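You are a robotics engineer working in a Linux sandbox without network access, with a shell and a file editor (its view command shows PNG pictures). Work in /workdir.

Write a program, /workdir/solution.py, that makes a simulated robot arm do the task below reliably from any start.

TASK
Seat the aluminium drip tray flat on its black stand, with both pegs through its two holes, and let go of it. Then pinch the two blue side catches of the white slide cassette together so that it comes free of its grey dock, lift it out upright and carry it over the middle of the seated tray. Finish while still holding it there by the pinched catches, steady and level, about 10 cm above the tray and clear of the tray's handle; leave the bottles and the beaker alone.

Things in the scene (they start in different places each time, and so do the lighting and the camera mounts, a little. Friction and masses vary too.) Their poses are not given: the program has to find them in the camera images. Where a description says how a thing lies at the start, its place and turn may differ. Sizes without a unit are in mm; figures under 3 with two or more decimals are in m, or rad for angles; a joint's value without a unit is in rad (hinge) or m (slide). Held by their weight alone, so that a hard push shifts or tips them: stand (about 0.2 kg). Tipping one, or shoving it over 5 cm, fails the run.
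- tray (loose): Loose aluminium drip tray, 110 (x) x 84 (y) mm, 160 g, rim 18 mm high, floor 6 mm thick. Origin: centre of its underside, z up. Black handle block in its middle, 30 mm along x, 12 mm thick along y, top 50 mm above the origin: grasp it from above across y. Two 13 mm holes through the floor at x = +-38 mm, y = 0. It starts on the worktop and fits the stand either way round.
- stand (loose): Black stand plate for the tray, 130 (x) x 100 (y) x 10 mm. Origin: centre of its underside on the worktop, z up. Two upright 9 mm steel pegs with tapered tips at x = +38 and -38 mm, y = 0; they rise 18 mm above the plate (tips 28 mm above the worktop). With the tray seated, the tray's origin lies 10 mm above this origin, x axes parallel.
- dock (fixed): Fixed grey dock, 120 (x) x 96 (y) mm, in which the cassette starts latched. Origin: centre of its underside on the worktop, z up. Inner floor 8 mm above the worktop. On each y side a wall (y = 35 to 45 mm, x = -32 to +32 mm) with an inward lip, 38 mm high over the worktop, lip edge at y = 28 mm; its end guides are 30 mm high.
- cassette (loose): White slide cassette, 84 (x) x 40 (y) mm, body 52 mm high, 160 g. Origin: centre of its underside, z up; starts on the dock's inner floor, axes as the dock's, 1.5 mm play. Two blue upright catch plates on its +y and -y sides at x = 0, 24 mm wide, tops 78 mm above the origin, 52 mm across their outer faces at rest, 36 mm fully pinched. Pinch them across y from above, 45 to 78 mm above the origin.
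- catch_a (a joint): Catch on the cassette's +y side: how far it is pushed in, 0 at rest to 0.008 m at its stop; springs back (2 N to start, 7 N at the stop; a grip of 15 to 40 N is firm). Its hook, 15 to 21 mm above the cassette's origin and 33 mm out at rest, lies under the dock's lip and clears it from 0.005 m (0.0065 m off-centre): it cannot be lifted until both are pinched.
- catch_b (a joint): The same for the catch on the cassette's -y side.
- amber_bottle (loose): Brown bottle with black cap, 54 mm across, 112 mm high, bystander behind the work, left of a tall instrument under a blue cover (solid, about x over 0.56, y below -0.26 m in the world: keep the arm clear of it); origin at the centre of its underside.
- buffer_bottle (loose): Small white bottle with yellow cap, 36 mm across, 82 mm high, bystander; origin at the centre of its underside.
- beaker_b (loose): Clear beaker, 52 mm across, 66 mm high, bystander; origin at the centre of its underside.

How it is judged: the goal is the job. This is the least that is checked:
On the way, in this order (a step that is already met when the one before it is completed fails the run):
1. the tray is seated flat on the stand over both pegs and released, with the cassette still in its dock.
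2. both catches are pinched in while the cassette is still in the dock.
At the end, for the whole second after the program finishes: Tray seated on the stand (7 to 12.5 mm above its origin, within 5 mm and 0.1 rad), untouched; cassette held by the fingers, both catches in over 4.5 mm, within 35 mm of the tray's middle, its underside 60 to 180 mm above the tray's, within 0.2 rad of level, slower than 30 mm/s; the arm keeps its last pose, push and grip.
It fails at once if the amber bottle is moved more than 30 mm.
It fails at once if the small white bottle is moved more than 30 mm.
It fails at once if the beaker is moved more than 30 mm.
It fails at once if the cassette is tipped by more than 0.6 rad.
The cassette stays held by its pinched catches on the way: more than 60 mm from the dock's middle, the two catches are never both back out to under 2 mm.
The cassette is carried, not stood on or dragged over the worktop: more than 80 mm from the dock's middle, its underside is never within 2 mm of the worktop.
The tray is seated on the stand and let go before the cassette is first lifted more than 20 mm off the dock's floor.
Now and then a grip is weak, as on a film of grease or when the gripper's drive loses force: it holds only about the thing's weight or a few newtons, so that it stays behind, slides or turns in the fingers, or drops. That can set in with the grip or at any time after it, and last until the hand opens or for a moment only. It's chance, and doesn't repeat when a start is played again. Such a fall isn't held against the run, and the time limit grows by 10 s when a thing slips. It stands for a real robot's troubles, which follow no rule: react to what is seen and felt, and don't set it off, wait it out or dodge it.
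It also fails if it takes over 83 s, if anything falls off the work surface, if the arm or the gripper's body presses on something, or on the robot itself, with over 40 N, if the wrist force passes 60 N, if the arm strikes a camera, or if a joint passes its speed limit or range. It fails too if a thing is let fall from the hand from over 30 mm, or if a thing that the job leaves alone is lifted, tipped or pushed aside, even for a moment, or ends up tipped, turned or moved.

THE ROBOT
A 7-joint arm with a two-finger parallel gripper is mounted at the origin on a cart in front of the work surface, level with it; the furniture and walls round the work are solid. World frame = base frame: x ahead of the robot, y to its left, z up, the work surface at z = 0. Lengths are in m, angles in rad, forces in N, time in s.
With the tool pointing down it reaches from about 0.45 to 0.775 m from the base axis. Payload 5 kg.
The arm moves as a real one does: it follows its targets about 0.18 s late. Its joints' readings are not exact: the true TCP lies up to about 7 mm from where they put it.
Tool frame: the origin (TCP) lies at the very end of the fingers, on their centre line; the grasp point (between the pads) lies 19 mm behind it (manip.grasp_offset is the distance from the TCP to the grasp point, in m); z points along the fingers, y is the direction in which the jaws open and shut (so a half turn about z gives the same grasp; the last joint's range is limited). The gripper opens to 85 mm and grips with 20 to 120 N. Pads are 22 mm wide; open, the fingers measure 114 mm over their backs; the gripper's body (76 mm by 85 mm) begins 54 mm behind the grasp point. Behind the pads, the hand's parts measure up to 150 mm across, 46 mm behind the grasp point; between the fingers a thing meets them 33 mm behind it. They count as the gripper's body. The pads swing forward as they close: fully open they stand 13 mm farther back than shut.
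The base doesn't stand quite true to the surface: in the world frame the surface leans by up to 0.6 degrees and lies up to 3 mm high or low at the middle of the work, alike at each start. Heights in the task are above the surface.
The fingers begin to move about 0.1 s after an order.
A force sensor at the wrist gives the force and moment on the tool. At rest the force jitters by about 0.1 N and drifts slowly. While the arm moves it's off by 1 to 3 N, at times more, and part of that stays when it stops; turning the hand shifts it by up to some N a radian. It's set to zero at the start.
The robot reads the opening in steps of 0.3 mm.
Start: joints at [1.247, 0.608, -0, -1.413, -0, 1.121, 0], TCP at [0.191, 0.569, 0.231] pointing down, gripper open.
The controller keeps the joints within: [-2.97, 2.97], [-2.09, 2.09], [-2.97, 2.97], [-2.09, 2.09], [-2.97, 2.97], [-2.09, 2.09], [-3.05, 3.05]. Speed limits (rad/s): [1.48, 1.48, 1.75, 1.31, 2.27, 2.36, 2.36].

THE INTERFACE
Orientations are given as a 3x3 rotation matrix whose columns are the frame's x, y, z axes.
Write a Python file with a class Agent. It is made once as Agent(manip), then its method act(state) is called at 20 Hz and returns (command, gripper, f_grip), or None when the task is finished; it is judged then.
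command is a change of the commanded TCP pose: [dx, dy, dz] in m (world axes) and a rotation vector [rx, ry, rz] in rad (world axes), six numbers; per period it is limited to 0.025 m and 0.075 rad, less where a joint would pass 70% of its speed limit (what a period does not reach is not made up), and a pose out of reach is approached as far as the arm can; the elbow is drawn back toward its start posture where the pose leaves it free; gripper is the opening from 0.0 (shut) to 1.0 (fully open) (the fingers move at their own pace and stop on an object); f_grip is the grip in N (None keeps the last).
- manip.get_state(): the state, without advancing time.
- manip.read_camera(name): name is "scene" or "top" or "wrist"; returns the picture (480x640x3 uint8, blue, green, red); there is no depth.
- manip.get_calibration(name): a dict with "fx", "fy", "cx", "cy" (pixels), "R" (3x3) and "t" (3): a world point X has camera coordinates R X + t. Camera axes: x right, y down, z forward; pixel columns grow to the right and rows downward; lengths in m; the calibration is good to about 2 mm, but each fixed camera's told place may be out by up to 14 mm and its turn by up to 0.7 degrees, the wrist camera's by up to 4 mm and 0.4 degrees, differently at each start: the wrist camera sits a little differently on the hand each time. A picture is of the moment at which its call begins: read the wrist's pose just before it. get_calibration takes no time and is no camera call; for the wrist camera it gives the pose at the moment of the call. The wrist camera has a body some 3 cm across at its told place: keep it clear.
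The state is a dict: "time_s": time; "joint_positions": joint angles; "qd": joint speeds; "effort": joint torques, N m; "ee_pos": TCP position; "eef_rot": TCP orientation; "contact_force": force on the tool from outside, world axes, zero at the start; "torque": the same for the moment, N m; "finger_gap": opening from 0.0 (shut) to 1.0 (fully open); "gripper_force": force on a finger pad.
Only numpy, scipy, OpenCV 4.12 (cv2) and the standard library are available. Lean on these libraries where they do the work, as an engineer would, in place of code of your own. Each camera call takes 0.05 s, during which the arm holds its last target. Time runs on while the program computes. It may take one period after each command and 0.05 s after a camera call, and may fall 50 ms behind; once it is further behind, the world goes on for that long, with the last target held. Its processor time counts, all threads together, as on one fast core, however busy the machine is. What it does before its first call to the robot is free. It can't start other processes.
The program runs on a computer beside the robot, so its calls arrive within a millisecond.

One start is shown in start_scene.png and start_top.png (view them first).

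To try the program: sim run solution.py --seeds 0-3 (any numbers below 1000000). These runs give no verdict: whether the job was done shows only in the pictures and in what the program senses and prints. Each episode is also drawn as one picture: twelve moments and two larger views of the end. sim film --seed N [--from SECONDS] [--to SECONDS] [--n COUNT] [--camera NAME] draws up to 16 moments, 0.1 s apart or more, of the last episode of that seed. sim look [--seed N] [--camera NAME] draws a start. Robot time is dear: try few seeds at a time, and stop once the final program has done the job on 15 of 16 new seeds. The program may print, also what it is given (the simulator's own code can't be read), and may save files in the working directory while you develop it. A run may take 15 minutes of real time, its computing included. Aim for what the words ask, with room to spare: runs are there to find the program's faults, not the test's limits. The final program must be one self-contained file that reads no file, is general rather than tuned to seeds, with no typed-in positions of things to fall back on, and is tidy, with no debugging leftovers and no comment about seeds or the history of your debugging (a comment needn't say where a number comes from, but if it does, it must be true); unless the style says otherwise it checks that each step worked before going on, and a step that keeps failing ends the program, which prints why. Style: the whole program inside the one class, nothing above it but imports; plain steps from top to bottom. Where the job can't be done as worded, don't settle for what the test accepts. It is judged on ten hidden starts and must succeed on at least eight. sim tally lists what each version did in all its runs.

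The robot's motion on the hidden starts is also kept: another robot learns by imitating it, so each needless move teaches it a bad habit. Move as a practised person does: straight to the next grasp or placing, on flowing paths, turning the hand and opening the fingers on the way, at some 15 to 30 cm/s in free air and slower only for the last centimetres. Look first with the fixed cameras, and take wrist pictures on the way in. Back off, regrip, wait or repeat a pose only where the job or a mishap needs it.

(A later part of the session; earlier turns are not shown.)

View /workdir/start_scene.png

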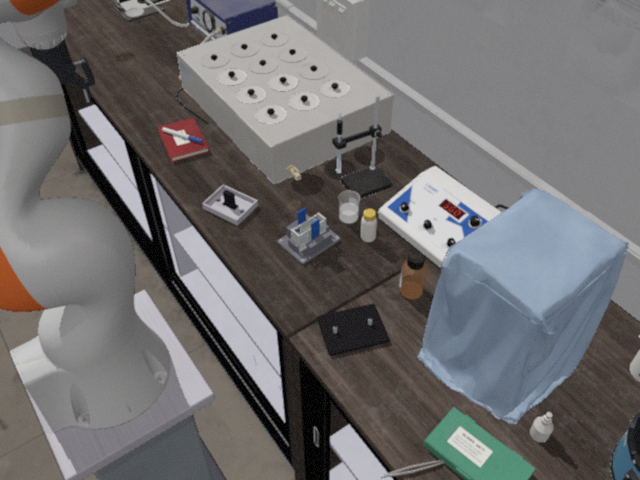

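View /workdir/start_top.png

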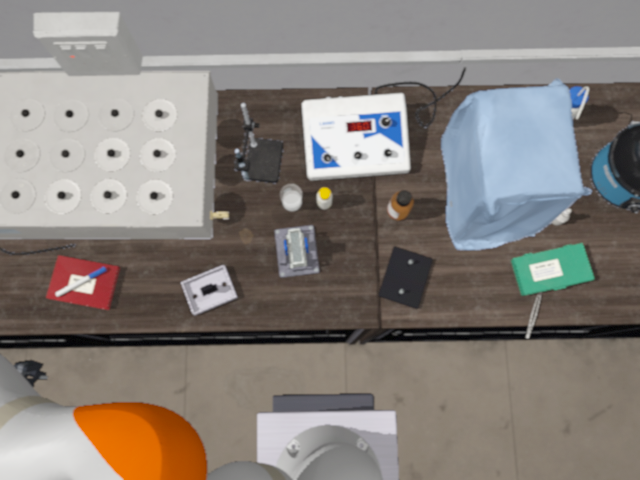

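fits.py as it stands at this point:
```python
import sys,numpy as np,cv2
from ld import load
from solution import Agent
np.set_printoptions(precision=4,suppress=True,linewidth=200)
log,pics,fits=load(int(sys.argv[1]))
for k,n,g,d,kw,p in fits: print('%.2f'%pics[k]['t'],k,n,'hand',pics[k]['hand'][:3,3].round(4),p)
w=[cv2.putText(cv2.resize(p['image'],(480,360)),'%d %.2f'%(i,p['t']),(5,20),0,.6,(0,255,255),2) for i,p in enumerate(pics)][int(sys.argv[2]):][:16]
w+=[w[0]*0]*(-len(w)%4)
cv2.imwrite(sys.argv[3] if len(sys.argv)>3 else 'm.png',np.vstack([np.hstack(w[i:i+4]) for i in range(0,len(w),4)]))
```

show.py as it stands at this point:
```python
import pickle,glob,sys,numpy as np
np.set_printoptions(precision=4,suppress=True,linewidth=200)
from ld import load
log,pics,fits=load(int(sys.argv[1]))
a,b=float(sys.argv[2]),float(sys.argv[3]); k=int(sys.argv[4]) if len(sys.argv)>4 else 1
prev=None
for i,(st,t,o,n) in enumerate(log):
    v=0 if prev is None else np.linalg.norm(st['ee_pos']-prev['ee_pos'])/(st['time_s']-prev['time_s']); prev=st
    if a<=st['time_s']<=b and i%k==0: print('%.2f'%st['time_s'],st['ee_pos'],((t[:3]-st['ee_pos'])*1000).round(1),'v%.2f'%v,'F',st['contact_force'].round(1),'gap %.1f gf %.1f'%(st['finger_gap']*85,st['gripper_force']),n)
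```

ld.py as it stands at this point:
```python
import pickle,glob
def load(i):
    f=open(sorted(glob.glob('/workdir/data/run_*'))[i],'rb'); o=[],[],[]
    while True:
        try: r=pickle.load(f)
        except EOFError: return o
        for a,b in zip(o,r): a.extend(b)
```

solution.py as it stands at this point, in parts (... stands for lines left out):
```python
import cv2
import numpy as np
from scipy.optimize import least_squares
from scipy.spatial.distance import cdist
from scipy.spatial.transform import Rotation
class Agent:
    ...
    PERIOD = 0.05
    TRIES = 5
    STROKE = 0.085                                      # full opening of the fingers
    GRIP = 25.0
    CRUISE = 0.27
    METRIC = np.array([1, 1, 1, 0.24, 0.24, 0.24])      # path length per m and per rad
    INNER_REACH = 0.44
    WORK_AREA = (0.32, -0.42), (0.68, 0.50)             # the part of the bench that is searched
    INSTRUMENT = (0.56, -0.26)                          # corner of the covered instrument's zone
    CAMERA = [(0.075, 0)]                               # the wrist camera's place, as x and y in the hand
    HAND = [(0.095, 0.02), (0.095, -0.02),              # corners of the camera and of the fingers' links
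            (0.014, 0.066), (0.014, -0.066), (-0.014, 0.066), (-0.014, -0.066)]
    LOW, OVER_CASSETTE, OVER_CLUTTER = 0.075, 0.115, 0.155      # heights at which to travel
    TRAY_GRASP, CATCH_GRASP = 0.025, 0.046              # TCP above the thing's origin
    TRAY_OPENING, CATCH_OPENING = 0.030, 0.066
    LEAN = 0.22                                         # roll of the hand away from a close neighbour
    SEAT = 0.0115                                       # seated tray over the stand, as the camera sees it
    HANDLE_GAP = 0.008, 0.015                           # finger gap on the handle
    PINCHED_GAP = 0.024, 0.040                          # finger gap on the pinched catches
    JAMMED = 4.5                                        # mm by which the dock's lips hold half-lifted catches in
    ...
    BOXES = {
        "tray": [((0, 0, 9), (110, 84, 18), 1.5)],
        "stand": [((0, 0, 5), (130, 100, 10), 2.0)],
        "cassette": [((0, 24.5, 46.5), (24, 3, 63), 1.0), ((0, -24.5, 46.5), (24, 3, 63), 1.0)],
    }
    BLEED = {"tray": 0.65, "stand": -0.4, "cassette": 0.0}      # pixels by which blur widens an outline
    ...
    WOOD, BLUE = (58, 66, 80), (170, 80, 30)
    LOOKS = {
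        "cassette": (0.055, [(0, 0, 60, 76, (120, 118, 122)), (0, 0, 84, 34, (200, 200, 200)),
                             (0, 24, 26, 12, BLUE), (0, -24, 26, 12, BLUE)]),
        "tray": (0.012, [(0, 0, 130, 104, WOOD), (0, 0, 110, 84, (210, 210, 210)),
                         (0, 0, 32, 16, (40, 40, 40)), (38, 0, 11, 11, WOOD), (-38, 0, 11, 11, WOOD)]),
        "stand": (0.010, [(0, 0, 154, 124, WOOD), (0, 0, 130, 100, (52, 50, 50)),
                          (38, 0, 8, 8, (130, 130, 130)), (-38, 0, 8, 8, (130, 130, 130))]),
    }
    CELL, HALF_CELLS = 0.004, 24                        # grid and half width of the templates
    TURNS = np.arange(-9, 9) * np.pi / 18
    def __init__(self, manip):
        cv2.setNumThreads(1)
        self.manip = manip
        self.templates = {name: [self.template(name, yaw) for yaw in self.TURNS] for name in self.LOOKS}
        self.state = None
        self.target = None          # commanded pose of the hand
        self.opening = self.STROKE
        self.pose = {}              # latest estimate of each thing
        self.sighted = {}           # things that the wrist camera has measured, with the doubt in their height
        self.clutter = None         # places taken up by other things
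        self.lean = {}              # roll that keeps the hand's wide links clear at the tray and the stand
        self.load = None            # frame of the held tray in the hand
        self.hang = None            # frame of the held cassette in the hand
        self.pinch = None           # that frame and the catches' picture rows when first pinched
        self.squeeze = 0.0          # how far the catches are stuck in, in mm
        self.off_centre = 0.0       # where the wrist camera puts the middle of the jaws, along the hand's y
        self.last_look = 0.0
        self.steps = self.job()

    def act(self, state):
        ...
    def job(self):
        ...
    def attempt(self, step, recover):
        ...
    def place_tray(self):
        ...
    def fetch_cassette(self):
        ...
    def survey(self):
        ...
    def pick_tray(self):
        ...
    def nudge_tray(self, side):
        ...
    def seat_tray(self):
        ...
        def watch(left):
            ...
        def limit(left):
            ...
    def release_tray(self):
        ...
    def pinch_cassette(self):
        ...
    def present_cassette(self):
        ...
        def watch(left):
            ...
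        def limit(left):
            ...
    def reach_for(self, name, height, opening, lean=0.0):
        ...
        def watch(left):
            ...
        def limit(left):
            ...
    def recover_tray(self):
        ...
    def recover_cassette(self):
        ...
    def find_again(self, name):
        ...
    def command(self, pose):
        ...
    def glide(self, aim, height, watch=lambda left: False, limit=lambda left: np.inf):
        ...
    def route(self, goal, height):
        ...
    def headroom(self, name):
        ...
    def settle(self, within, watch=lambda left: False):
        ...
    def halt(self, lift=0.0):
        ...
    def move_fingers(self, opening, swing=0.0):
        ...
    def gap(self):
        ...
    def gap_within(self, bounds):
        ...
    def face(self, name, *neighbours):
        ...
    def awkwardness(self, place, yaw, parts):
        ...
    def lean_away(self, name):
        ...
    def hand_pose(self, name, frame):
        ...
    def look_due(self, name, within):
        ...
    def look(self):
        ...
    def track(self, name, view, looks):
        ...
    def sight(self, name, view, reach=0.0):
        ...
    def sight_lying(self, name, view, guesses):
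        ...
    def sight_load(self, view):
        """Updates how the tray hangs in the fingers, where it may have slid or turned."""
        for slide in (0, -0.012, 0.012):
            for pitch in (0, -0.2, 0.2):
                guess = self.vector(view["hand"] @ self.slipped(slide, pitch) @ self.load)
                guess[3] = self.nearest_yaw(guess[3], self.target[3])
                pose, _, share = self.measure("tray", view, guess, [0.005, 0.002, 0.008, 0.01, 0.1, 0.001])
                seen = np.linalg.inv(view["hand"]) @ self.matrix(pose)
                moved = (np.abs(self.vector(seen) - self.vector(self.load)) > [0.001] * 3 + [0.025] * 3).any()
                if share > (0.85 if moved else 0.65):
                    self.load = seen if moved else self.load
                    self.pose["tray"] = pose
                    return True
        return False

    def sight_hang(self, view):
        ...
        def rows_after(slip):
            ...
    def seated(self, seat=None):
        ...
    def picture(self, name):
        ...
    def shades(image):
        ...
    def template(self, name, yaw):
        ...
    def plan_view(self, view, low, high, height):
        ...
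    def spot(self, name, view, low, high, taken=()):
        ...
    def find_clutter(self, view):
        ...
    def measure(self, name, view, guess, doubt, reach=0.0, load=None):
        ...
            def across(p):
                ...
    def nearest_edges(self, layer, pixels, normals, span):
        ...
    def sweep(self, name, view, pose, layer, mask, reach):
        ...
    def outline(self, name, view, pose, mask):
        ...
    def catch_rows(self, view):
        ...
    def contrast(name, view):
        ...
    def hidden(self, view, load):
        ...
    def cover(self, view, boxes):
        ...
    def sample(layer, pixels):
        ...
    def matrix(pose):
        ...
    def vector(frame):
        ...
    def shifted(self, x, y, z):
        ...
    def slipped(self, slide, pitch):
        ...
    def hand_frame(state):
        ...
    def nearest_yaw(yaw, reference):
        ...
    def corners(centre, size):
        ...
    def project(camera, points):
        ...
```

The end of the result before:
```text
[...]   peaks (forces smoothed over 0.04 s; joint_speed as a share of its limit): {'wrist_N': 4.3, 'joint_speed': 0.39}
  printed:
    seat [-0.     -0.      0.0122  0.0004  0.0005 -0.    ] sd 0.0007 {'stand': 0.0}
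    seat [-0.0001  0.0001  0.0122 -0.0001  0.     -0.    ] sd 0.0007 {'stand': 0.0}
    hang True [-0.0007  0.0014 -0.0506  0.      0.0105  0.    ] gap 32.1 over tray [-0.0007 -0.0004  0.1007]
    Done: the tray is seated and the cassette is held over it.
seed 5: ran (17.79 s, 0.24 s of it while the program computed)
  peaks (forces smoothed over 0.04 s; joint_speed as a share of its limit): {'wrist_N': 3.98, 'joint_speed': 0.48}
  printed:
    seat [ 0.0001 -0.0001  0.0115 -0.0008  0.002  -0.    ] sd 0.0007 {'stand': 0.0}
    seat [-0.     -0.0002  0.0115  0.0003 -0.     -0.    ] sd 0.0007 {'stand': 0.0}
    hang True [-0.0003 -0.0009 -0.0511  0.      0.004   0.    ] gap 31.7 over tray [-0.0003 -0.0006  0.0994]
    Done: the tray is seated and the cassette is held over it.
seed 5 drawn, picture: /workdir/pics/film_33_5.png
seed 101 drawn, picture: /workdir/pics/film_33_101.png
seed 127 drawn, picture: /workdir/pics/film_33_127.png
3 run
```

```bash
cd /workdir && for i in -1 -2 -3; do echo; python3 fits.py $i 0 m$i.png ; done
```

View /workdir/pics/film_33_101.png

```text

1.52 1 tray hand [0.3953 0.4428 0.1767] [ 0.4773  0.4022 -0.0001  1.6539  0.0001 -0.      0.0008  0.9194]
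1.87 2 tray hand [0.4577 0.4095 0.1466] [0.477  0.4023 0.0024 1.6556 0.0002 0.     0.0004 1.    ]
2.27 3 tray hand [0.4768 0.4024 0.0735] [0.4776 0.4022 0.0024 1.6527 0.0002 0.     0.0003 1.    ]
3.07 4 tray hand [0.4776 0.4022 0.0279] [0.4776 0.4022 0.0025 1.6562 0.0002 0.     0.0002 1.    ]
5.32 5 tray hand [0.4507 0.1567 0.18  ] [ 0.4507  0.1565  0.1545  0.4556 -0.0032 -0.0003  0.0002  0.9607]
5.32 5 stand hand [0.4507 0.1567 0.18  ] [ 0.4378  0.035   0.0005 -0.138  -0.     -0.      0.0017  1.    ]
5.72 6 tray hand [0.4452 0.1008 0.1803] [ 0.4452  0.1006  0.1549  0.1829  0.0018 -0.0002  0.0002  0.9831]
5.72 6 stand hand [0.4452 0.1008 0.1803] [ 0.4382  0.0364  0.0014 -0.1382 -0.0001 -0.      0.0012  1.    ]
6.12 7 tray hand [0.4399 0.0473 0.16  ] [ 0.4399  0.0472  0.1347 -0.0859  0.0043  0.0006  0.0002  0.9775]
6.12 7 stand hand [0.4399 0.0473 0.16  ] [ 0.4387  0.0369  0.0025 -0.1367 -0.0001 -0.      0.0011  1.    ]
6.57 8 tray hand [0.4388 0.037  0.0802] [ 0.4388  0.0369  0.0549 -0.1369  0.0061 -0.0002  0.0002  1.    ]
6.57 8 stand hand [0.4388 0.037  0.0802] [ 0.4392  0.0362  0.0027 -0.1382 -0.0001 -0.      0.0007  1.    ]
8.12 9 tray hand [0.4392 0.0363 0.0394] [ 0.4368  0.0363  0.0143 -0.1383  0.0015  0.0001  0.0002  0.9655]
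8.47 10 tray hand [0.4392 0.0362 0.0402] [ 0.4366  0.0364  0.0143 -0.1379 -0.     -0.      0.0002  0.9586]
9.97 11 cassette hand [ 0.5428 -0.1431  0.155 ] [ 0.5868 -0.217   0.011   0.0851 -0.      0.0001  0.0007  0.8519]
10.32 12 cassette hand [ 0.5777 -0.2024  0.1408] [ 0.5869 -0.2153  0.0128  0.0913  0.0003  0.      0.0006  0.8889]

2.73 1 tray hand [0.4789 0.0891 0.1525] [ 0.519   0.0122  0.0099  0.7305 -0.0001  0.      0.0006  0.8905]
3.12 2 tray hand [0.5152 0.0217 0.1218] [ 0.5203  0.0099  0.0019  0.7331 -0.0002 -0.      0.0003  1.    ]
4.12 3 tray hand [0.5204 0.0099 0.0275] [ 0.5191  0.0106  0.0018  0.7325 -0.0002 -0.      0.0002  0.9944]
5.47 4 tray hand [0.4765 0.2104 0.1   ] [0.4753 0.2114 0.0742 0.4929 0.0045 0.0001 0.0002 1.    ]
5.47 4 stand hand [0.4765 0.2104 0.1   ] [ 0.4396  0.3363 -0.0072  0.3067 -0.0001 -0.      0.0003  0.7899]
5.83 5 tray hand [0.4542 0.2895 0.0922] [0.4532 0.2907 0.0664 0.3749 0.     0.0001 0.0002 1.    ]
5.83 5 stand hand [0.4542 0.2895 0.0922] [ 0.4401  0.3319 -0.0026  0.3074 -0.0002 -0.      0.0004  0.9586]
6.12 6 tray hand [0.4422 0.3277 0.0711] [ 0.4413  0.3289  0.0452  0.3146  0.0027 -0.      0.0002  1.    ]
6.12 6 stand hand [0.4422 0.3277 0.0711] [ 0.4399  0.3312 -0.0024  0.3077 -0.0002 -0.      0.0007  1.    ]
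7.53 7 tray hand [0.4407 0.33   0.0352] [ 0.4398  0.3311  0.0098  0.3082  0.0003 -0.      0.0002  1.    ]
7.88 8 tray hand [0.4407 0.33   0.036 ] [ 0.4398  0.3312  0.0098  0.3077 -0.0001 -0.      0.0002  0.9932]
10.53 9 cassette hand [ 0.4688 -0.1888  0.1548] [ 0.462  -0.2849  0.0057  0.471   0.      0.      0.0013  0.5753]
10.93 10 cassette hand [ 0.4713 -0.2519  0.1454] [ 0.4649 -0.279   0.0094  0.399   0.0002 -0.0001  0.0009  0.8929]
11.32 11 cassette hand [ 0.4673 -0.2775  0.1127] [ 0.4651 -0.2792  0.0094  0.4032  0.0005 -0.0001  0.0004  0.9259]

2.74 1 tray hand [0.4551 0.068  0.1524] [ 0.5022 -0.0019  0.0019  1.5893  0.     -0.      0.0007  1.    ]
3.14 2 tray hand [0.4965 0.0057 0.1153] [ 0.503  -0.0024  0.0021  1.5892  0.0002  0.      0.0003  1.    ]
4.14 3 tray hand [ 0.503  -0.0024  0.0277] [ 0.5039 -0.0031  0.0016  1.5865  0.0002  0.      0.0002  1.    ]
6.24 4 tray hand [0.4649 0.2404 0.0999] [ 0.4643  0.2394  0.0737  0.1874  0.0028 -0.0001  0.0002  0.9887]
6.24 4 stand hand [0.4649 0.2404 0.0999] [ 0.4516  0.3758 -0.0019 -0.4616 -0.0003  0.0002  0.0002  1.    ]
6.59 5 tray hand [0.4615 0.2946 0.099 ] [ 0.4606  0.2938  0.0728 -0.0558  0.0055 -0.0001  0.0002  0.9944]
6.59 5 stand hand [0.4615 0.2946 0.099 ] [ 0.4506  0.375  -0.0022 -0.4627 -0.0003  0.0002  0.0004  1.    ]
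6.99 6 tray hand [0.4554 0.3533 0.0926] [ 0.4544  0.3527  0.0665 -0.3368  0.005   0.0003  0.0002  0.9944]
6.99 6 stand hand [0.4554 0.3533 0.0926] [ 0.4495  0.3739 -0.0025 -0.4627 -0.0004  0.0002  0.0039  0.9737]
7.29 7 tray hand [0.4513 0.373  0.0691] [ 0.4502  0.3725  0.043  -0.4519  0.0057  0.0001  0.0002  0.9548]
7.29 7 stand hand [0.4513 0.373  0.0691] [ 0.4493  0.3733 -0.0019 -0.4626 -0.0004  0.0002  0.0007  1.    ]
8.84 8 tray hand [0.4503 0.3738 0.0355] [ 0.4494  0.3732  0.0096 -0.4634  0.0016  0.0002  0.0002  0.9831]
9.19 9 tray hand [0.4503 0.3737 0.0362] [ 0.4492  0.3731  0.0095 -0.4623 -0.0004  0.0002  0.0002  0.9459]
11.69 10 cassette hand [ 0.4392 -0.1163  0.1399] [ 0.4455 -0.208   0.0095 -0.224   0.0002 -0.0001  0.0007  0.8519]
12.09 11 cassette hand [ 0.4445 -0.1913  0.1216] [ 0.4464 -0.2074  0.0095 -0.2277  0.0004 -0.0001  0.0006  0.8804]
```

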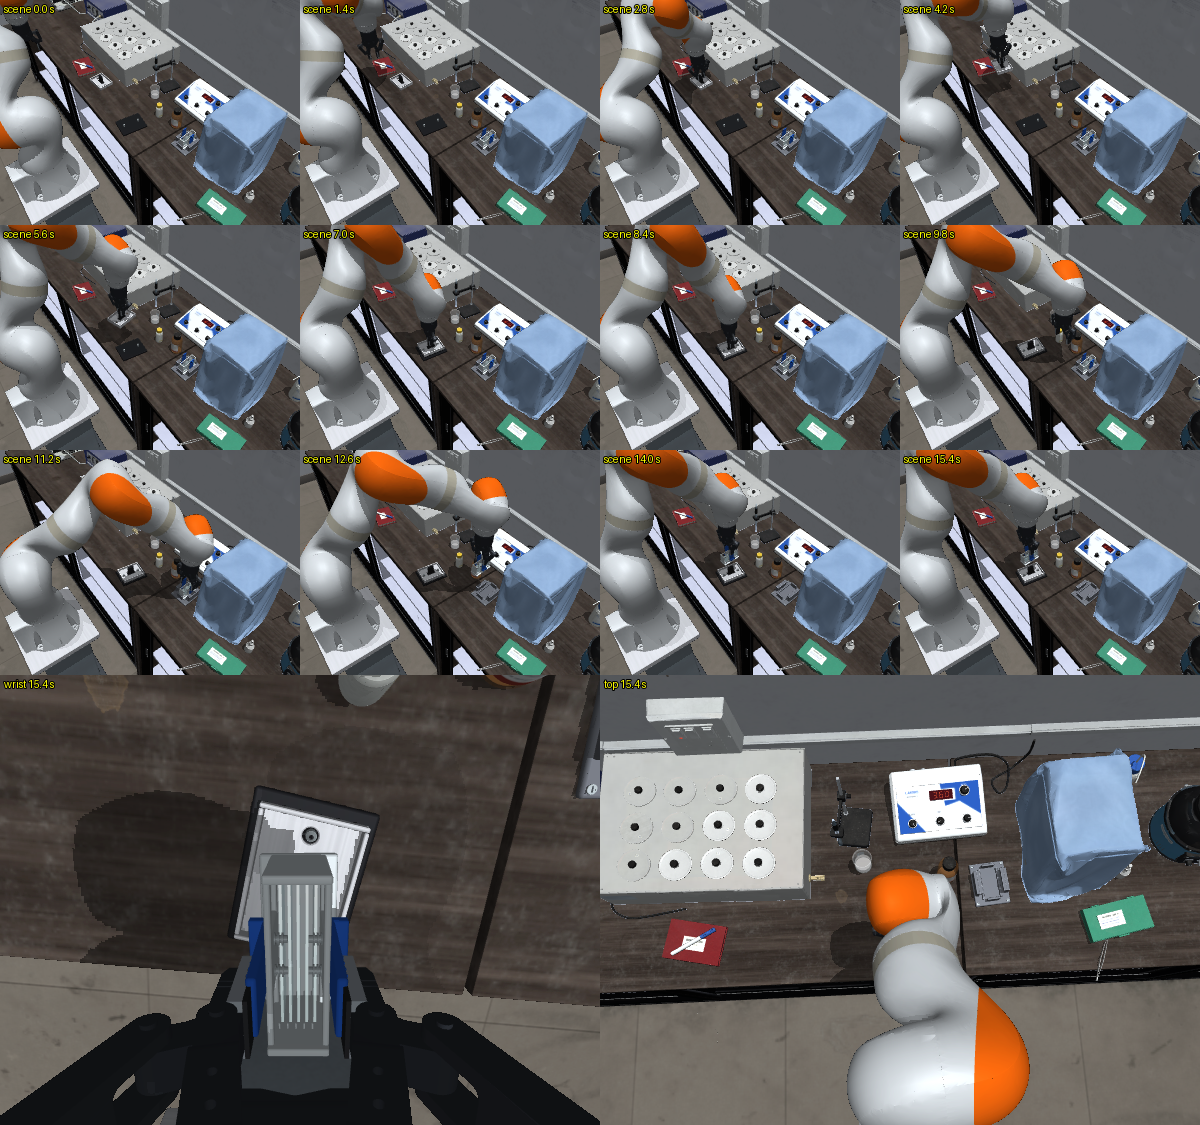

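```bash
cd /workdir && python3 show.py -1 6.4 8.5 1; cat > ov.py <<'E'
import sys,numpy as np,cv2
from ld import load
from solution import Agent
a=Agent(None); log,pics,fits=load(int(sys.argv[1])); out=[]
for k in map(int,sys.argv[2:]):
    v=pics[k]; im=cv2.resize((255*(v['image']/255)**.6).astype(np.uint8),None,fx=2,fy=2,interpolation=cv2.INTER_CUBIC)
    last={}
    for kk,n,g,d,kw,p in fits:
        if kk<=k and p[-1]>.6: last[n]=p,kw
    for n,(p,kw) in last.items():
        pts,nr,rd=a.outline(n,v,p[:6],a.hidden(v,None))
        for u in a.project(v['camera']@a.matrix(p[:6]),pts)+nr*rd[:,None]: cv2.circle(im,tuple(np.round(u*2+.5).astype(int)),1,(0,0,255) if n=='stand' else (0,255,0),-1)
    out.append(im[100:860,250:1030])
cv2.imwrite('m.png',np.hstack(out))
E
python3 ov.py -1 8 10
```

View /workdir/m.png

```text
6.42 [0.439  0.0374 0.1044] [ -0.3  -0.5 -34.6] v0.19 F [ 0.8 -1.4 -2.2] gap 11.5 gf 27.3 place_tray/seat_tray/glide
6.47 [0.4389 0.0373 0.0955] [ -0.3  -0.3 -30.8] v0.18 F [ 1.8 -1.1 -2.5] gap 11.5 gf 27.3 place_tray/seat_tray/glide
6.52 [0.4389 0.0371 0.0874] [ -0.3  -0.2 -26.9] v0.16 F [ 0.3 -0.3 -2.4] gap 11.5 gf 27.3 place_tray/seat_tray/glide
6.57 [0.4388 0.037  0.0802] [  0.1  -0.5 -23.2] v0.14 F [ 0.4 -0.4 -2.2] gap 11.5 gf 27.3 place_tray/seat_tray/glide
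6.67 [0.4387 0.0369 0.069 ] [  0.4  -0.5 -15. ] v0.11 F [ 0.3 -0.3 -2.2] gap 11.5 gf 27.3 place_tray/seat_tray/glide
6.72 [0.4387 0.0369 0.0651] [  0.5  -0.6 -13.7] v0.08 F [ 0.4  0.3 -1.2] gap 11.5 gf 27.3 place_tray/seat_tray/glide
6.77 [0.4388 0.0367 0.0617] [  0.4  -0.5 -12.4] v0.07 F [ 0.6  0.4 -1.5] gap 11.5 gf 27.3 place_tray/seat_tray/glide
6.82 [0.4389 0.0366 0.0586] [  0.3  -0.4 -10.9] v0.06 F [ 0.6 -0.1 -1.3] gap 11.5 gf 27.3 place_tray/seat_tray/glide
6.87 [0.439  0.0365 0.0557] [ 0.2 -0.3 -9.4] v0.06 F [ 0.2 -0.  -1.3] gap 11.5 gf 27.3 place_tray/seat_tray/glide
6.92 [0.439  0.0364 0.0531] [ 0.2 -0.2 -7.8] v0.05 F [ 0.4 -0.2 -1.1] gap 11.5 gf 27.3 place_tray/seat_tray/glide
6.97 [0.4391 0.0363 0.0509] [ 0.1 -0.1 -6.5] v0.04 F [ 0.7 -0.  -1.8] gap 11.5 gf 27.3 place_tray/seat_tray/glide
7.02 [0.4391 0.0363 0.049 ] [ 0.1 -0.1 -5.3] v0.04 F [ 0.5  0.2 -1.8] gap 11.5 gf 27.3 place_tray/seat_tray/glide
7.07 [0.4391 0.0362 0.0475] [ 0.1 -0.  -4.3] v0.03 F [ 0.7 -0.2 -1.5] gap 11.5 gf 27.3 place_tray/seat_tray/glide
7.12 [0.4391 0.0362 0.0462] [ 0.1 -0.  -3.5] v0.03 F [ 0.3 -0.2 -1.3] gap 11.5 gf 27.3 place_tray/seat_tray/glide
7.17 [0.4391 0.0362 0.0452] [ 0.1  0.  -2.8] v0.02 F [ 0.2 -0.2 -1.3] gap 11.5 gf 27.3 place_tray/seat_tray/glide
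7.22 [0.4391 0.0362 0.0443] [ 0.1  0.  -2.3] v0.02 F [ 0.3  0.1 -1.4] gap 11.5 gf 27.3 place_tray/seat_tray/glide
7.27 [0.4391 0.0362 0.0437] [ 0.1  0.  -1.8] v0.01 F [ 0.4 -0.  -1.3] gap 11.5 gf 27.3 place_tray/seat_tray/glide
7.32 [0.4391 0.0362 0.0431] [ 0.1  0.  -1.5] v0.01 F [ 0.2 -0.1 -1.2] gap 11.5 gf 27.3 place_tray/seat_tray/glide
7.37 [0.4391 0.0362 0.0427] [ 0.1  0.  -1.2] v0.01 F [ 0.  -0.1 -1.4] gap 11.5 gf 27.3 place_tray/seat_tray/glide
7.42 [0.4391 0.0362 0.0423] [ 0.   0.  -1.1] v0.01 F [ 0.1 -0.2 -1.4] gap 11.5 gf 27.3 place_tray/seat_tray/glide
7.47 [0.4392 0.0362 0.042 ] [ 0.  0. -1.] v0.01 F [ 0.3  0.  -1.7] gap 11.5 gf 27.3 place_tray/seat_tray/glide
7.52 [0.4392 0.0362 0.0418] [ 0.   0.  -0.9] v0.01 F [ 0.3  0.  -1.4] gap 11.5 gf 27.3 place_tray/seat_tray/glide
7.57 [0.4392 0.0362 0.0415] [ 0.   0.  -0.9] v0.00 F [ 0.1  0.1 -1.3] gap 11.5 gf 27.3 place_tray/seat_tray/glide
7.62 [0.4392 0.0362 0.0413] [ 0.   0.  -0.9] v0.00 F [ 0.2  0.1 -1.2] gap 11.5 gf 27.3 place_tray/seat_tray/glide
7.67 [0.4392 0.0362 0.0411] [ 0.   0.  -0.9] v0.00 F [ 0.2 -0.1 -1.4] gap 11.5 gf 27.3 place_tray/seat_tray/glide
7.72 [0.4392 0.0362 0.0409] [ 0.   0.  -0.9] v0.00 F [ 0.3  0.3 -1.4] gap 11.5 gf 27.3 place_tray/seat_tray/glide
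7.77 [0.4392 0.0362 0.0407] [ 0.   0.  -0.9] v0.00 F [ 0.4  0.  -1.2] gap 11.5 gf 27.3 place_tray/seat_tray/glide
7.82 [0.4392 0.0362 0.0405] [ 0.   0.  -0.9] v0.00 F [ 0.5  0.  -1.4] gap 11.5 gf 27.3 place_tray/seat_tray/glide
7.87 [0.4392 0.0362 0.0403] [ 0.   0.  -0.9] v0.00 F [ 0.5 -0.1 -1.3] gap 11.5 gf 27.3 place_tray/seat_tray/glide
7.92 [0.4392 0.0362 0.0401] [ 0.   0.  -0.9] v0.00 F [ 0.4 -0.1 -1.2] gap 11.5 gf 27.3 place_tray/seat_tray/glide
7.97 [0.4392 0.0362 0.0399] [ 0.   0.  -0.9] v0.00 F [ 0.2  0.1 -1.4] gap 11.5 gf 27.3 place_tray/seat_tray/glide
8.02 [0.4392 0.0362 0.0397] [ 0.   0.  -0.9] v0.00 F [-0.1  0.3  1. ] gap 11.5 gf 27.6 place_tray/seat_tray/glide
8.07 [0.4392 0.0362 0.0395] [0.  0.  0.7] v0.00 F [-0.5  0.7  3.7] gap 11.5 gf 28.0 place_tray/seat_tray/halt
8.12 [0.4392 0.0363 0.0394] [-0.  -0.   0.8] v0.00 F [-1.9  1.4 11.2] gap 11.5 gf 29.1 place_tray/release_tray/move_fingers
8.22 [0.4393 0.0362 0.0397] [-0.1  0.   0.6] v0.00 F [ 0.6 -0.8  0.9] gap 11.5 gf 27.6 place_tray/release_tray/move_fingers
8.27 [0.4392 0.0362 0.0398] [-0.   0.   0.4] v0.00 F [ 0.6 -0.1 -1.1] gap 11.5 gf 27.3 place_tray/release_tray/move_fingers
8.32 [0.4392 0.0362 0.04  ] [-0.   0.   0.3] v0.00 F [ 0.6 -0.   0.1] gap 17.2 gf 0.0 place_tray/release_tray/move_fingers
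8.37 [0.4392 0.0362 0.0401] [-0.   0.   0.2] v0.00 F [ 0.6 -0.2  0. ] gap 24.6 gf 0.0 place_tray/release_tray/move_fingers
8.42 [0.4392 0.0362 0.0401] [-0.   0.   0.1] v0.00 F [0.5 0.1 0.1] gap 29.7 gf 0.0 place_tray/release_tray/move_fingers
8.47 [0.4392 0.0362 0.0402] [-0.   0.   2.1] v0.00 F [ 0.5 -0.1  0.1] gap 30.0 gf 0.0 fetch_cassette/pinch_cassette/reach_for/glide
```

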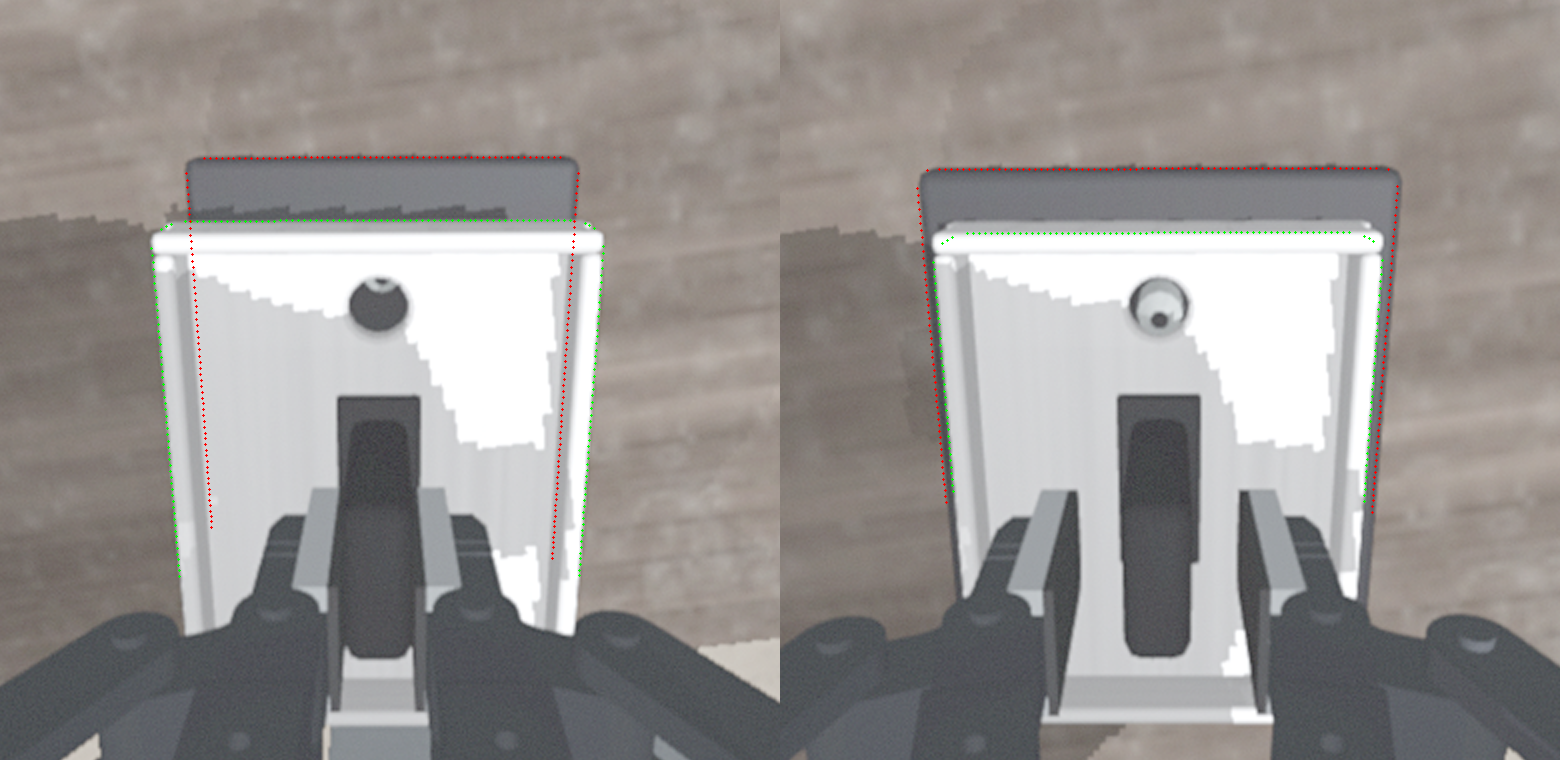

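```bash
cd /workdir && python3 - <<'E'
s=open('solution.py').read()
def rep(a,b):
    global s
    assert s.count(a)==1,a
    s=s.replace(a,b)
rep('''                moved = (np.abs(self.vector(seen) - self.vector(self.load)) > [0.001] * 3 + [0.025] * 3).any()
''','''                moved = (np.abs(self.vector(seen) - self.vector(self.load)) > self.LOAD_NOISE).any()
''')
rep('''    BLEED = {''','''    LOAD_NOISE = (0.003, 0.001, 0.001, 0.025, 0.025, 0.025)     # smaller changes of the held tray are not slips
    BLEED = {''')
s=s.replace('"show"','"hold"')
rep('# latest estimate of each thing','# latest estimate of each thing, and where to hold the cassette')
open('solution.py','w').write(s)
E
awk 'length>120' solution.py; python3 -m pyflakes solution.py 2>/dev/null; for c in $(grep -oE '\b[A-Z_]{4,}\b' solution.py | sort -u); do n=$(grep -c "\b$c\b" solution.py); [ $n -lt 2 ] && echo $c; done; sim run solution.py --seeds 1000-1003
```

```text
INTER_AREA
MORPH_OPEN
WARP_INVERSE_MAP
seed 1000: ran (13.98 s, 0.23 s of it while the program computed)
  peaks (forces smoothed over 0.04 s; joint_speed as a share of its limit): {'wrist_N': 9.35, 'joint_speed': 0.35}
  printed:
    Done: the tray is seated and the cassette is held over it.
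seed 1001: ran (16.02 s, 0.23 s of it while the program computed)
  peaks (forces smoothed over 0.04 s; joint_speed as a share of its limit): {'wrist_N': 11.08, 'joint_speed': 0.48}
  printed:
    Done: the tray is seated and the cassette is held over it.
seed 1002: ran (17.23 s, 0.23 s of it while the program computed)
  peaks (forces smoothed over 0.04 s; joint_speed as a share of its limit): {'wrist_N': 12.91, 'joint_speed': 0.47}
  printed:
    Done: the tray is seated and the cassette is held over it.
seed 1003: ran (15.43 s, 0.23 s of it while the program computed)
  peaks (forces smoothed over 0.04 s; joint_speed as a share of its limit): {'wrist_N': 7.88, 'joint_speed': 0.47}
  printed:
    Done: the tray is seated and the cassette is held over it.
seed 1000 drawn, picture: /workdir/pics/film_37_1000.png
seed 1001 drawn, picture: /workdir/pics/film_37_1001.png
seed 1002 drawn, picture: /workdir/pics/film_37_1002.png
seed 1003 drawn, picture: /workdir/pics/film_37_1003.png
4 run
```

```bash
cd /workdir && cat > ends.py <<'E'
import sys,glob,cv2,numpy as np,os
w=[]
for s in sys.argv[1:]:
    f=max(glob.glob('pics/film_*_%s.png'%s),key=os.path.getmtime); im=cv2.imread(f)
    t=np.hstack([im[675:,:600],cv2.resize(im[450:675,900:],(600,450))]); t=cv2.resize(t,None,fx=.8,fy=.8)
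    w.append(cv2.putText(t,s,(5,50),0,1,(0,255,255),2))
w+=[w[0]*0]*(len(w)%2)
cv2.imwrite('m.png',np.vstack([np.hstack(w[i:i+2]) for i in range(0,len(w),2)]))
E
sim run solution.py --seeds 1004-1007; python3 ends.py 1000 1001 1002 1003 1004 1005 1006 1007
```

View /workdir/m.png

```text
seed 1004: ran (16.71 s, 0.26 s of it while the program computed)
  peaks (forces smoothed over 0.04 s; joint_speed as a share of its limit): {'wrist_N': 4.64, 'joint_speed': 0.47}
  printed:
    Done: the tray is seated and the cassette is held over it.
seed 1005: ran (19.7 s, 0.3 s of it while the program computed)
  peaks (forces smoothed over 0.04 s; joint_speed as a share of its limit): {'wrist_N': 4.31, 'joint_speed': 0.49}
  printed:
    Done: the tray is seated and the cassette is held over it.
seed 1006: ran (14.63 s, 0.18 s of it while the program computed)
  peaks (forces smoothed over 0.04 s; joint_speed as a share of its limit): {'wrist_N': 20.02, 'joint_speed': 0.47}
  printed:
    Done: the tray is seated and the cassette is held over it.
seed 1007: ran (18.41 s, 0.26 s of it while the program computed)
  peaks (forces smoothed over 0.04 s; joint_speed as a share of its limit): {'wrist_N': 3.51, 'joint_speed': 0.39}
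  printed:
    Done: the tray is seated and the cassette is held over it.
seed 1004 drawn, picture: /workdir/pics/film_41_1004.png
seed 1005 drawn, picture: /workdir/pics/film_41_1005.png
seed 1006 drawn, picture: /workdir/pics/film_41_1006.png
seed 1007 drawn, picture: /workdir/pics/film_41_1007.png
4 run
```

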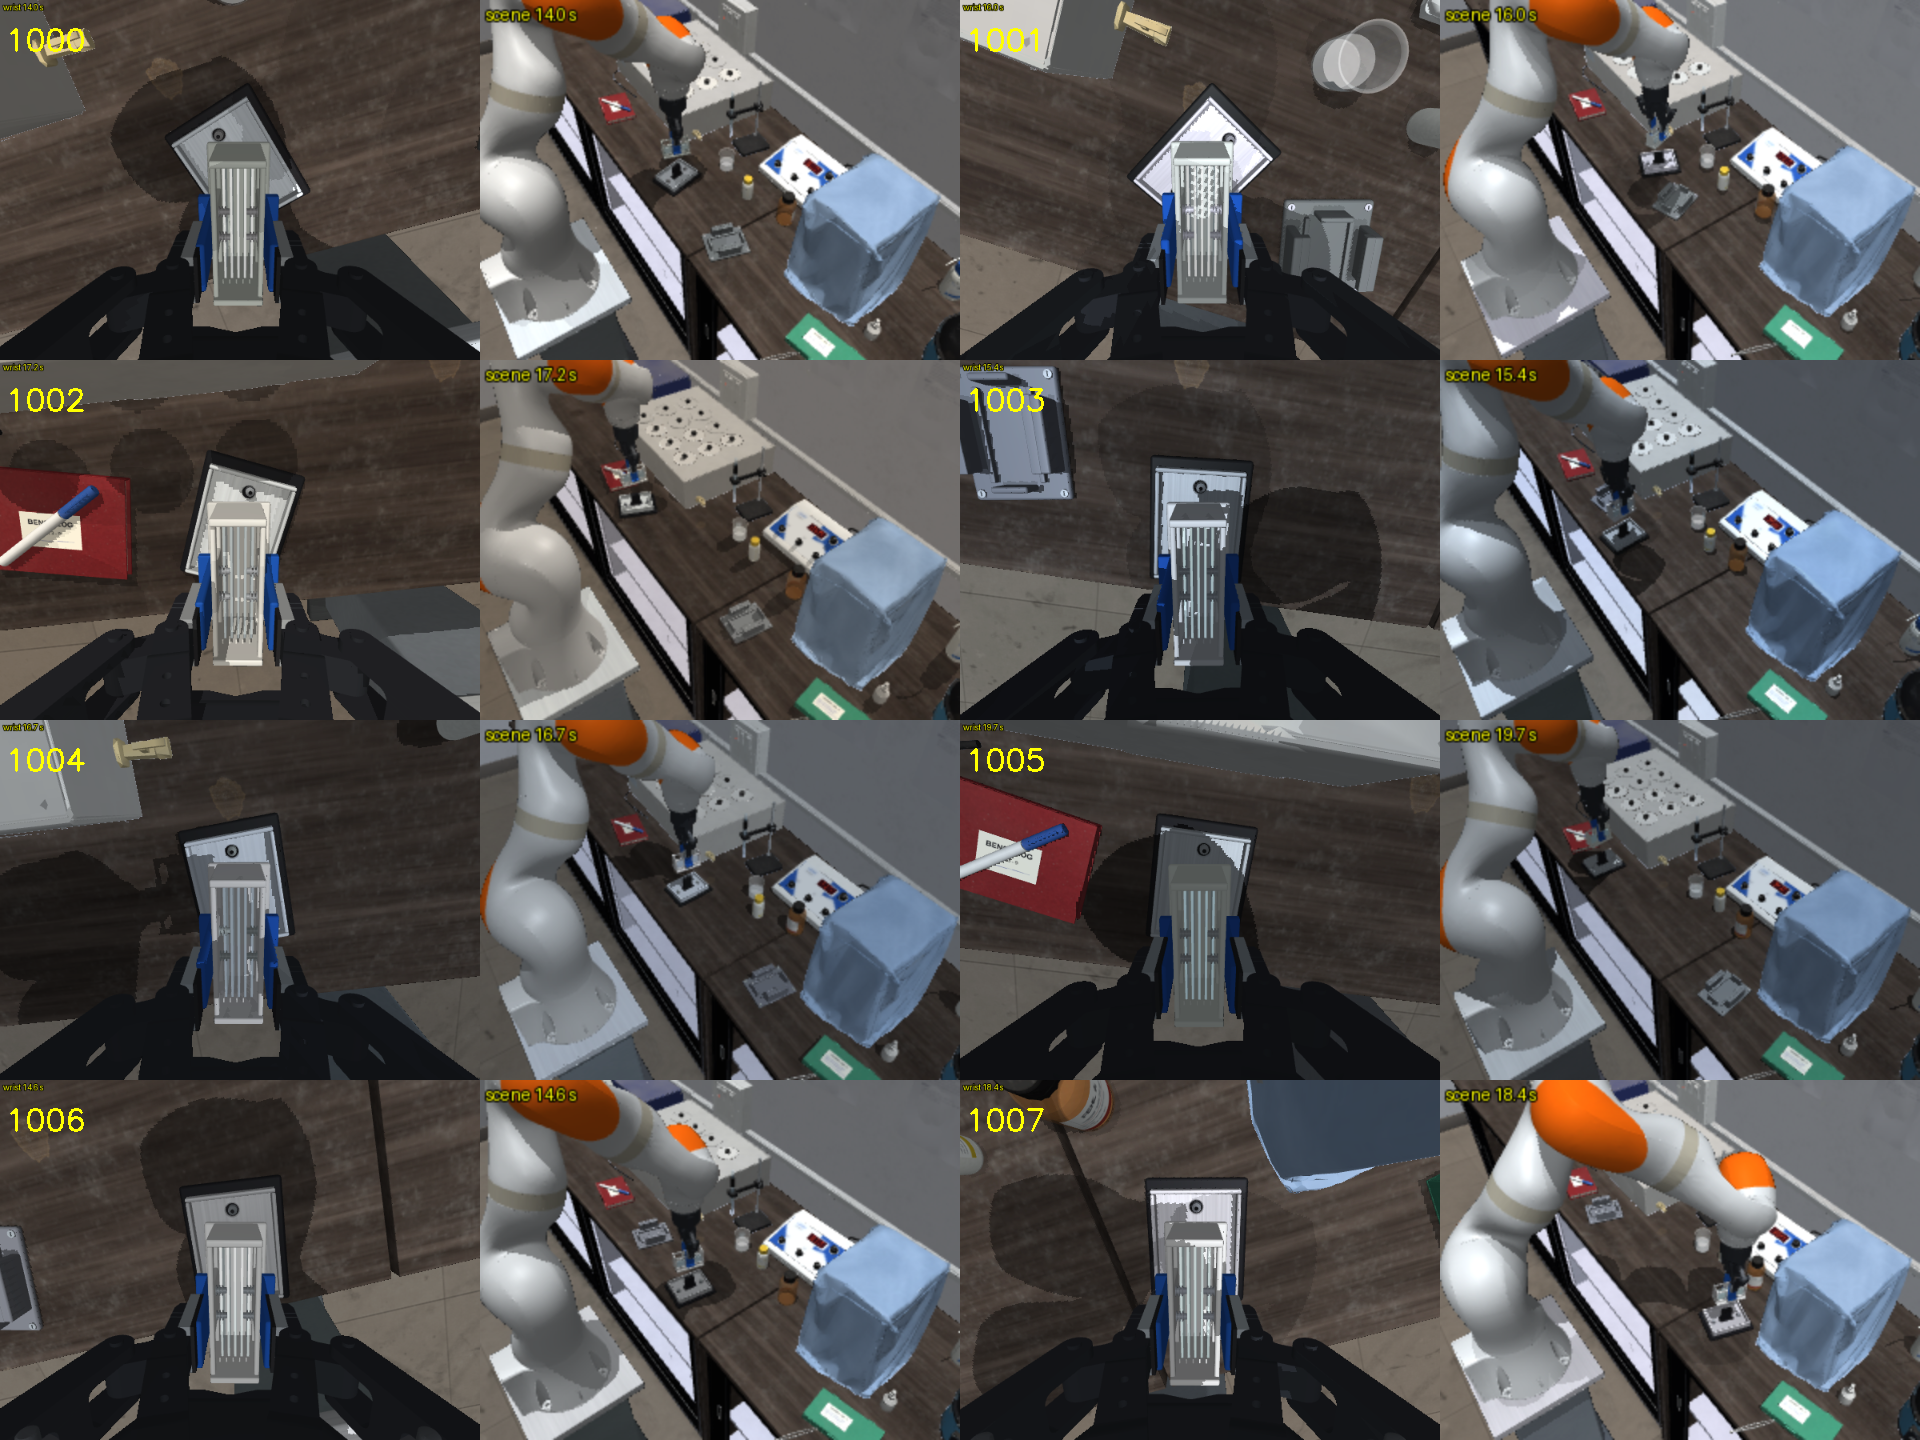

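```bash
cd /workdir && sim run solution.py --seeds 1008-1011 | grep -v drawn
```

```text
seed 1008: ran (17.75 s, 0.25 s of it while the program computed)
  peaks (forces smoothed over 0.04 s; joint_speed as a share of its limit): {'wrist_N': 8.98, 'joint_speed': 0.4}
  printed:
    Done: the tray is seated and the cassette is held over it.
seed 1009: ran (17.44 s, 0.29 s of it while the program computed)
  peaks (forces smoothed over 0.04 s; joint_speed as a share of its limit): {'wrist_N': 5.2, 'joint_speed': 0.38}
  printed:
    Done: the tray is seated and the cassette is held over it.
seed 1010: ran (16.21 s, 0.26 s of it while the program computed)
  peaks (forces smoothed over 0.04 s; joint_speed as a share of its limit): {'wrist_N': 9.5, 'joint_speed': 0.44}
  printed:
    Done: the tray is seated and the cassette is held over it.
seed 1011: ran (17.13 s, 0.28 s of it while the program computed)
  peaks (forces smoothed over 0.04 s; joint_speed as a share of its limit): {'wrist_N': 7.09, 'joint_speed': 0.41}
  printed:
    Done: the tray is seated and the cassette is held over it.
4 run
```

```bash
cd /workdir && sim run solution.py --seeds 1012-1015 | grep -v drawn; python3 ends.py 1008 1009 1010 1011 1012 1013 1014 1015; sim tally | tail -4
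```

View /workdir/m.png

```text
seed 1012: ran (17.45 s, 0.2 s of it while the program computed)
  peaks (forces smoothed over 0.04 s; joint_speed as a share of its limit): {'wrist_N': 4.4, 'joint_speed': 0.51}
  printed:
    Done: the tray is seated and the cassette is held over it.
seed 1013: ran (16.89 s, 0.19 s of it while the program computed)
  peaks (forces smoothed over 0.04 s; joint_speed as a share of its limit): {'wrist_N': 9.5, 'joint_speed': 0.46}
  printed:
    Done: the tray is seated and the cassette is held over it.
seed 1014: ran (16.89 s, 0.24 s of it while the program computed)
  peaks (forces smoothed over 0.04 s; joint_speed as a share of its limit): {'wrist_N': 3.7, 'joint_speed': 0.49}
  printed:
    Done: the tray is seated and the cassette is held over it.
seed 1015: ran (18.3 s, 0.2 s of it while the program computed)
  peaks (forces smoothed over 0.04 s; joint_speed as a share of its limit): {'wrist_N': 4.03, 'joint_speed': 0.45}
  printed:
    Done: the tray is seated and the cassette is held over it.
4 run
version 12, dev.py: 1 runs, on seeds 8; peak wrist force 38 N, highest fall 25 mm, largest shift of a thing to be left alone 0 mm
version 13, dev.py: 1 runs, on seeds 9; peak wrist force 6 N, highest fall 36 mm, largest shift of a thing to be left alone 0 mm
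version 14, dev.py: 3 runs, on seeds 5,101,127; peak wrist force 9 N, highest fall 0 mm, largest shift of a thing to be left alone 0 mm
version 15, solution.py as it stands: 16 runs, on seeds 1000-1015; peak wrist force 20 N, highest fall 0 mm, largest shift of a thing to be left alone 0 mm
```

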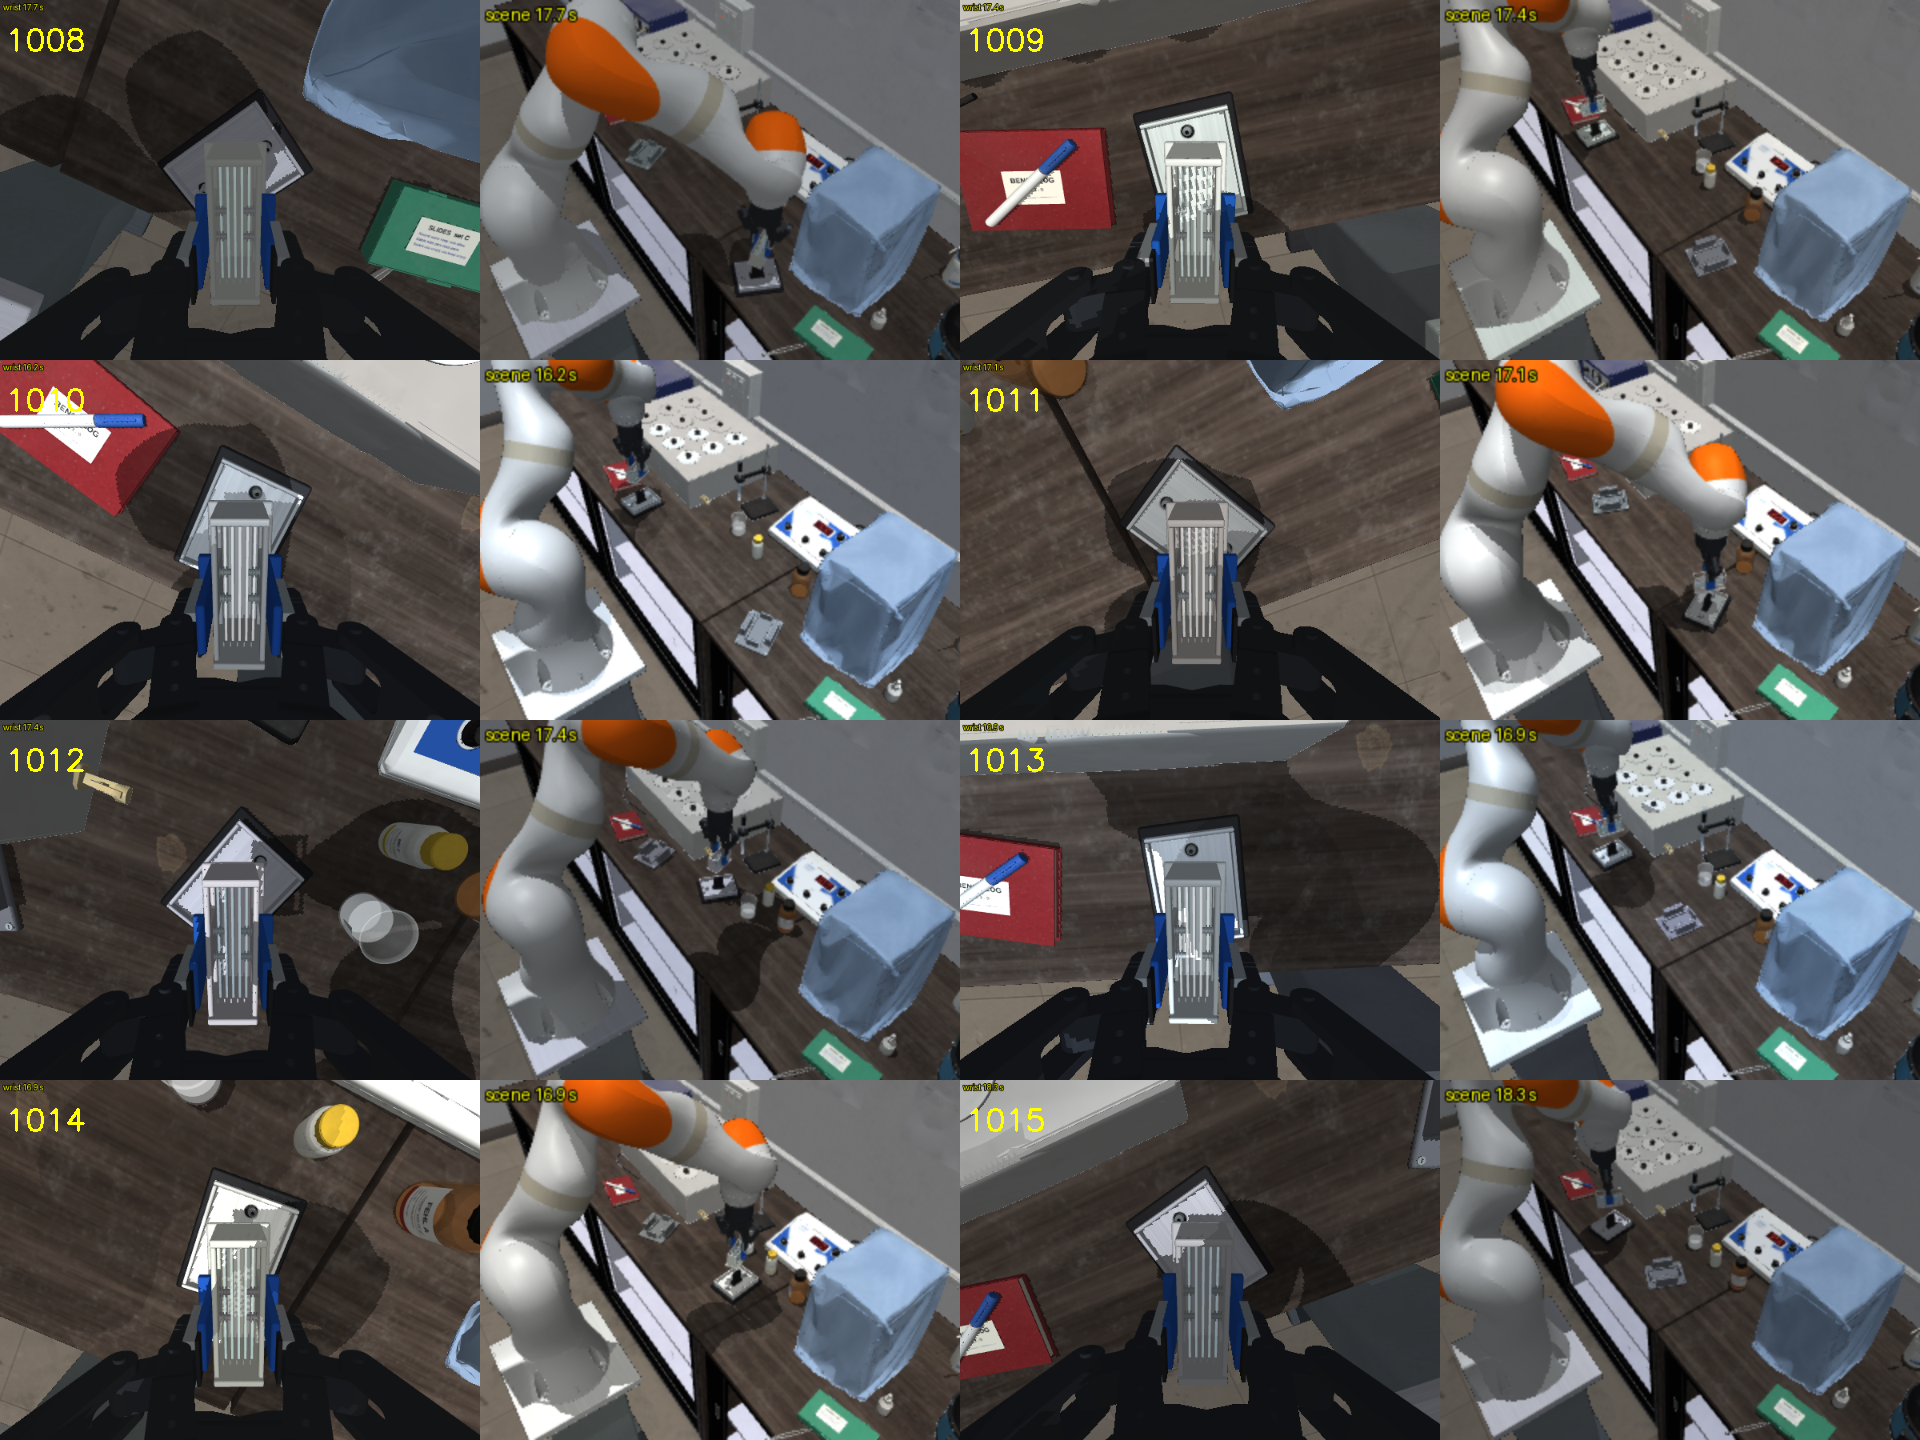

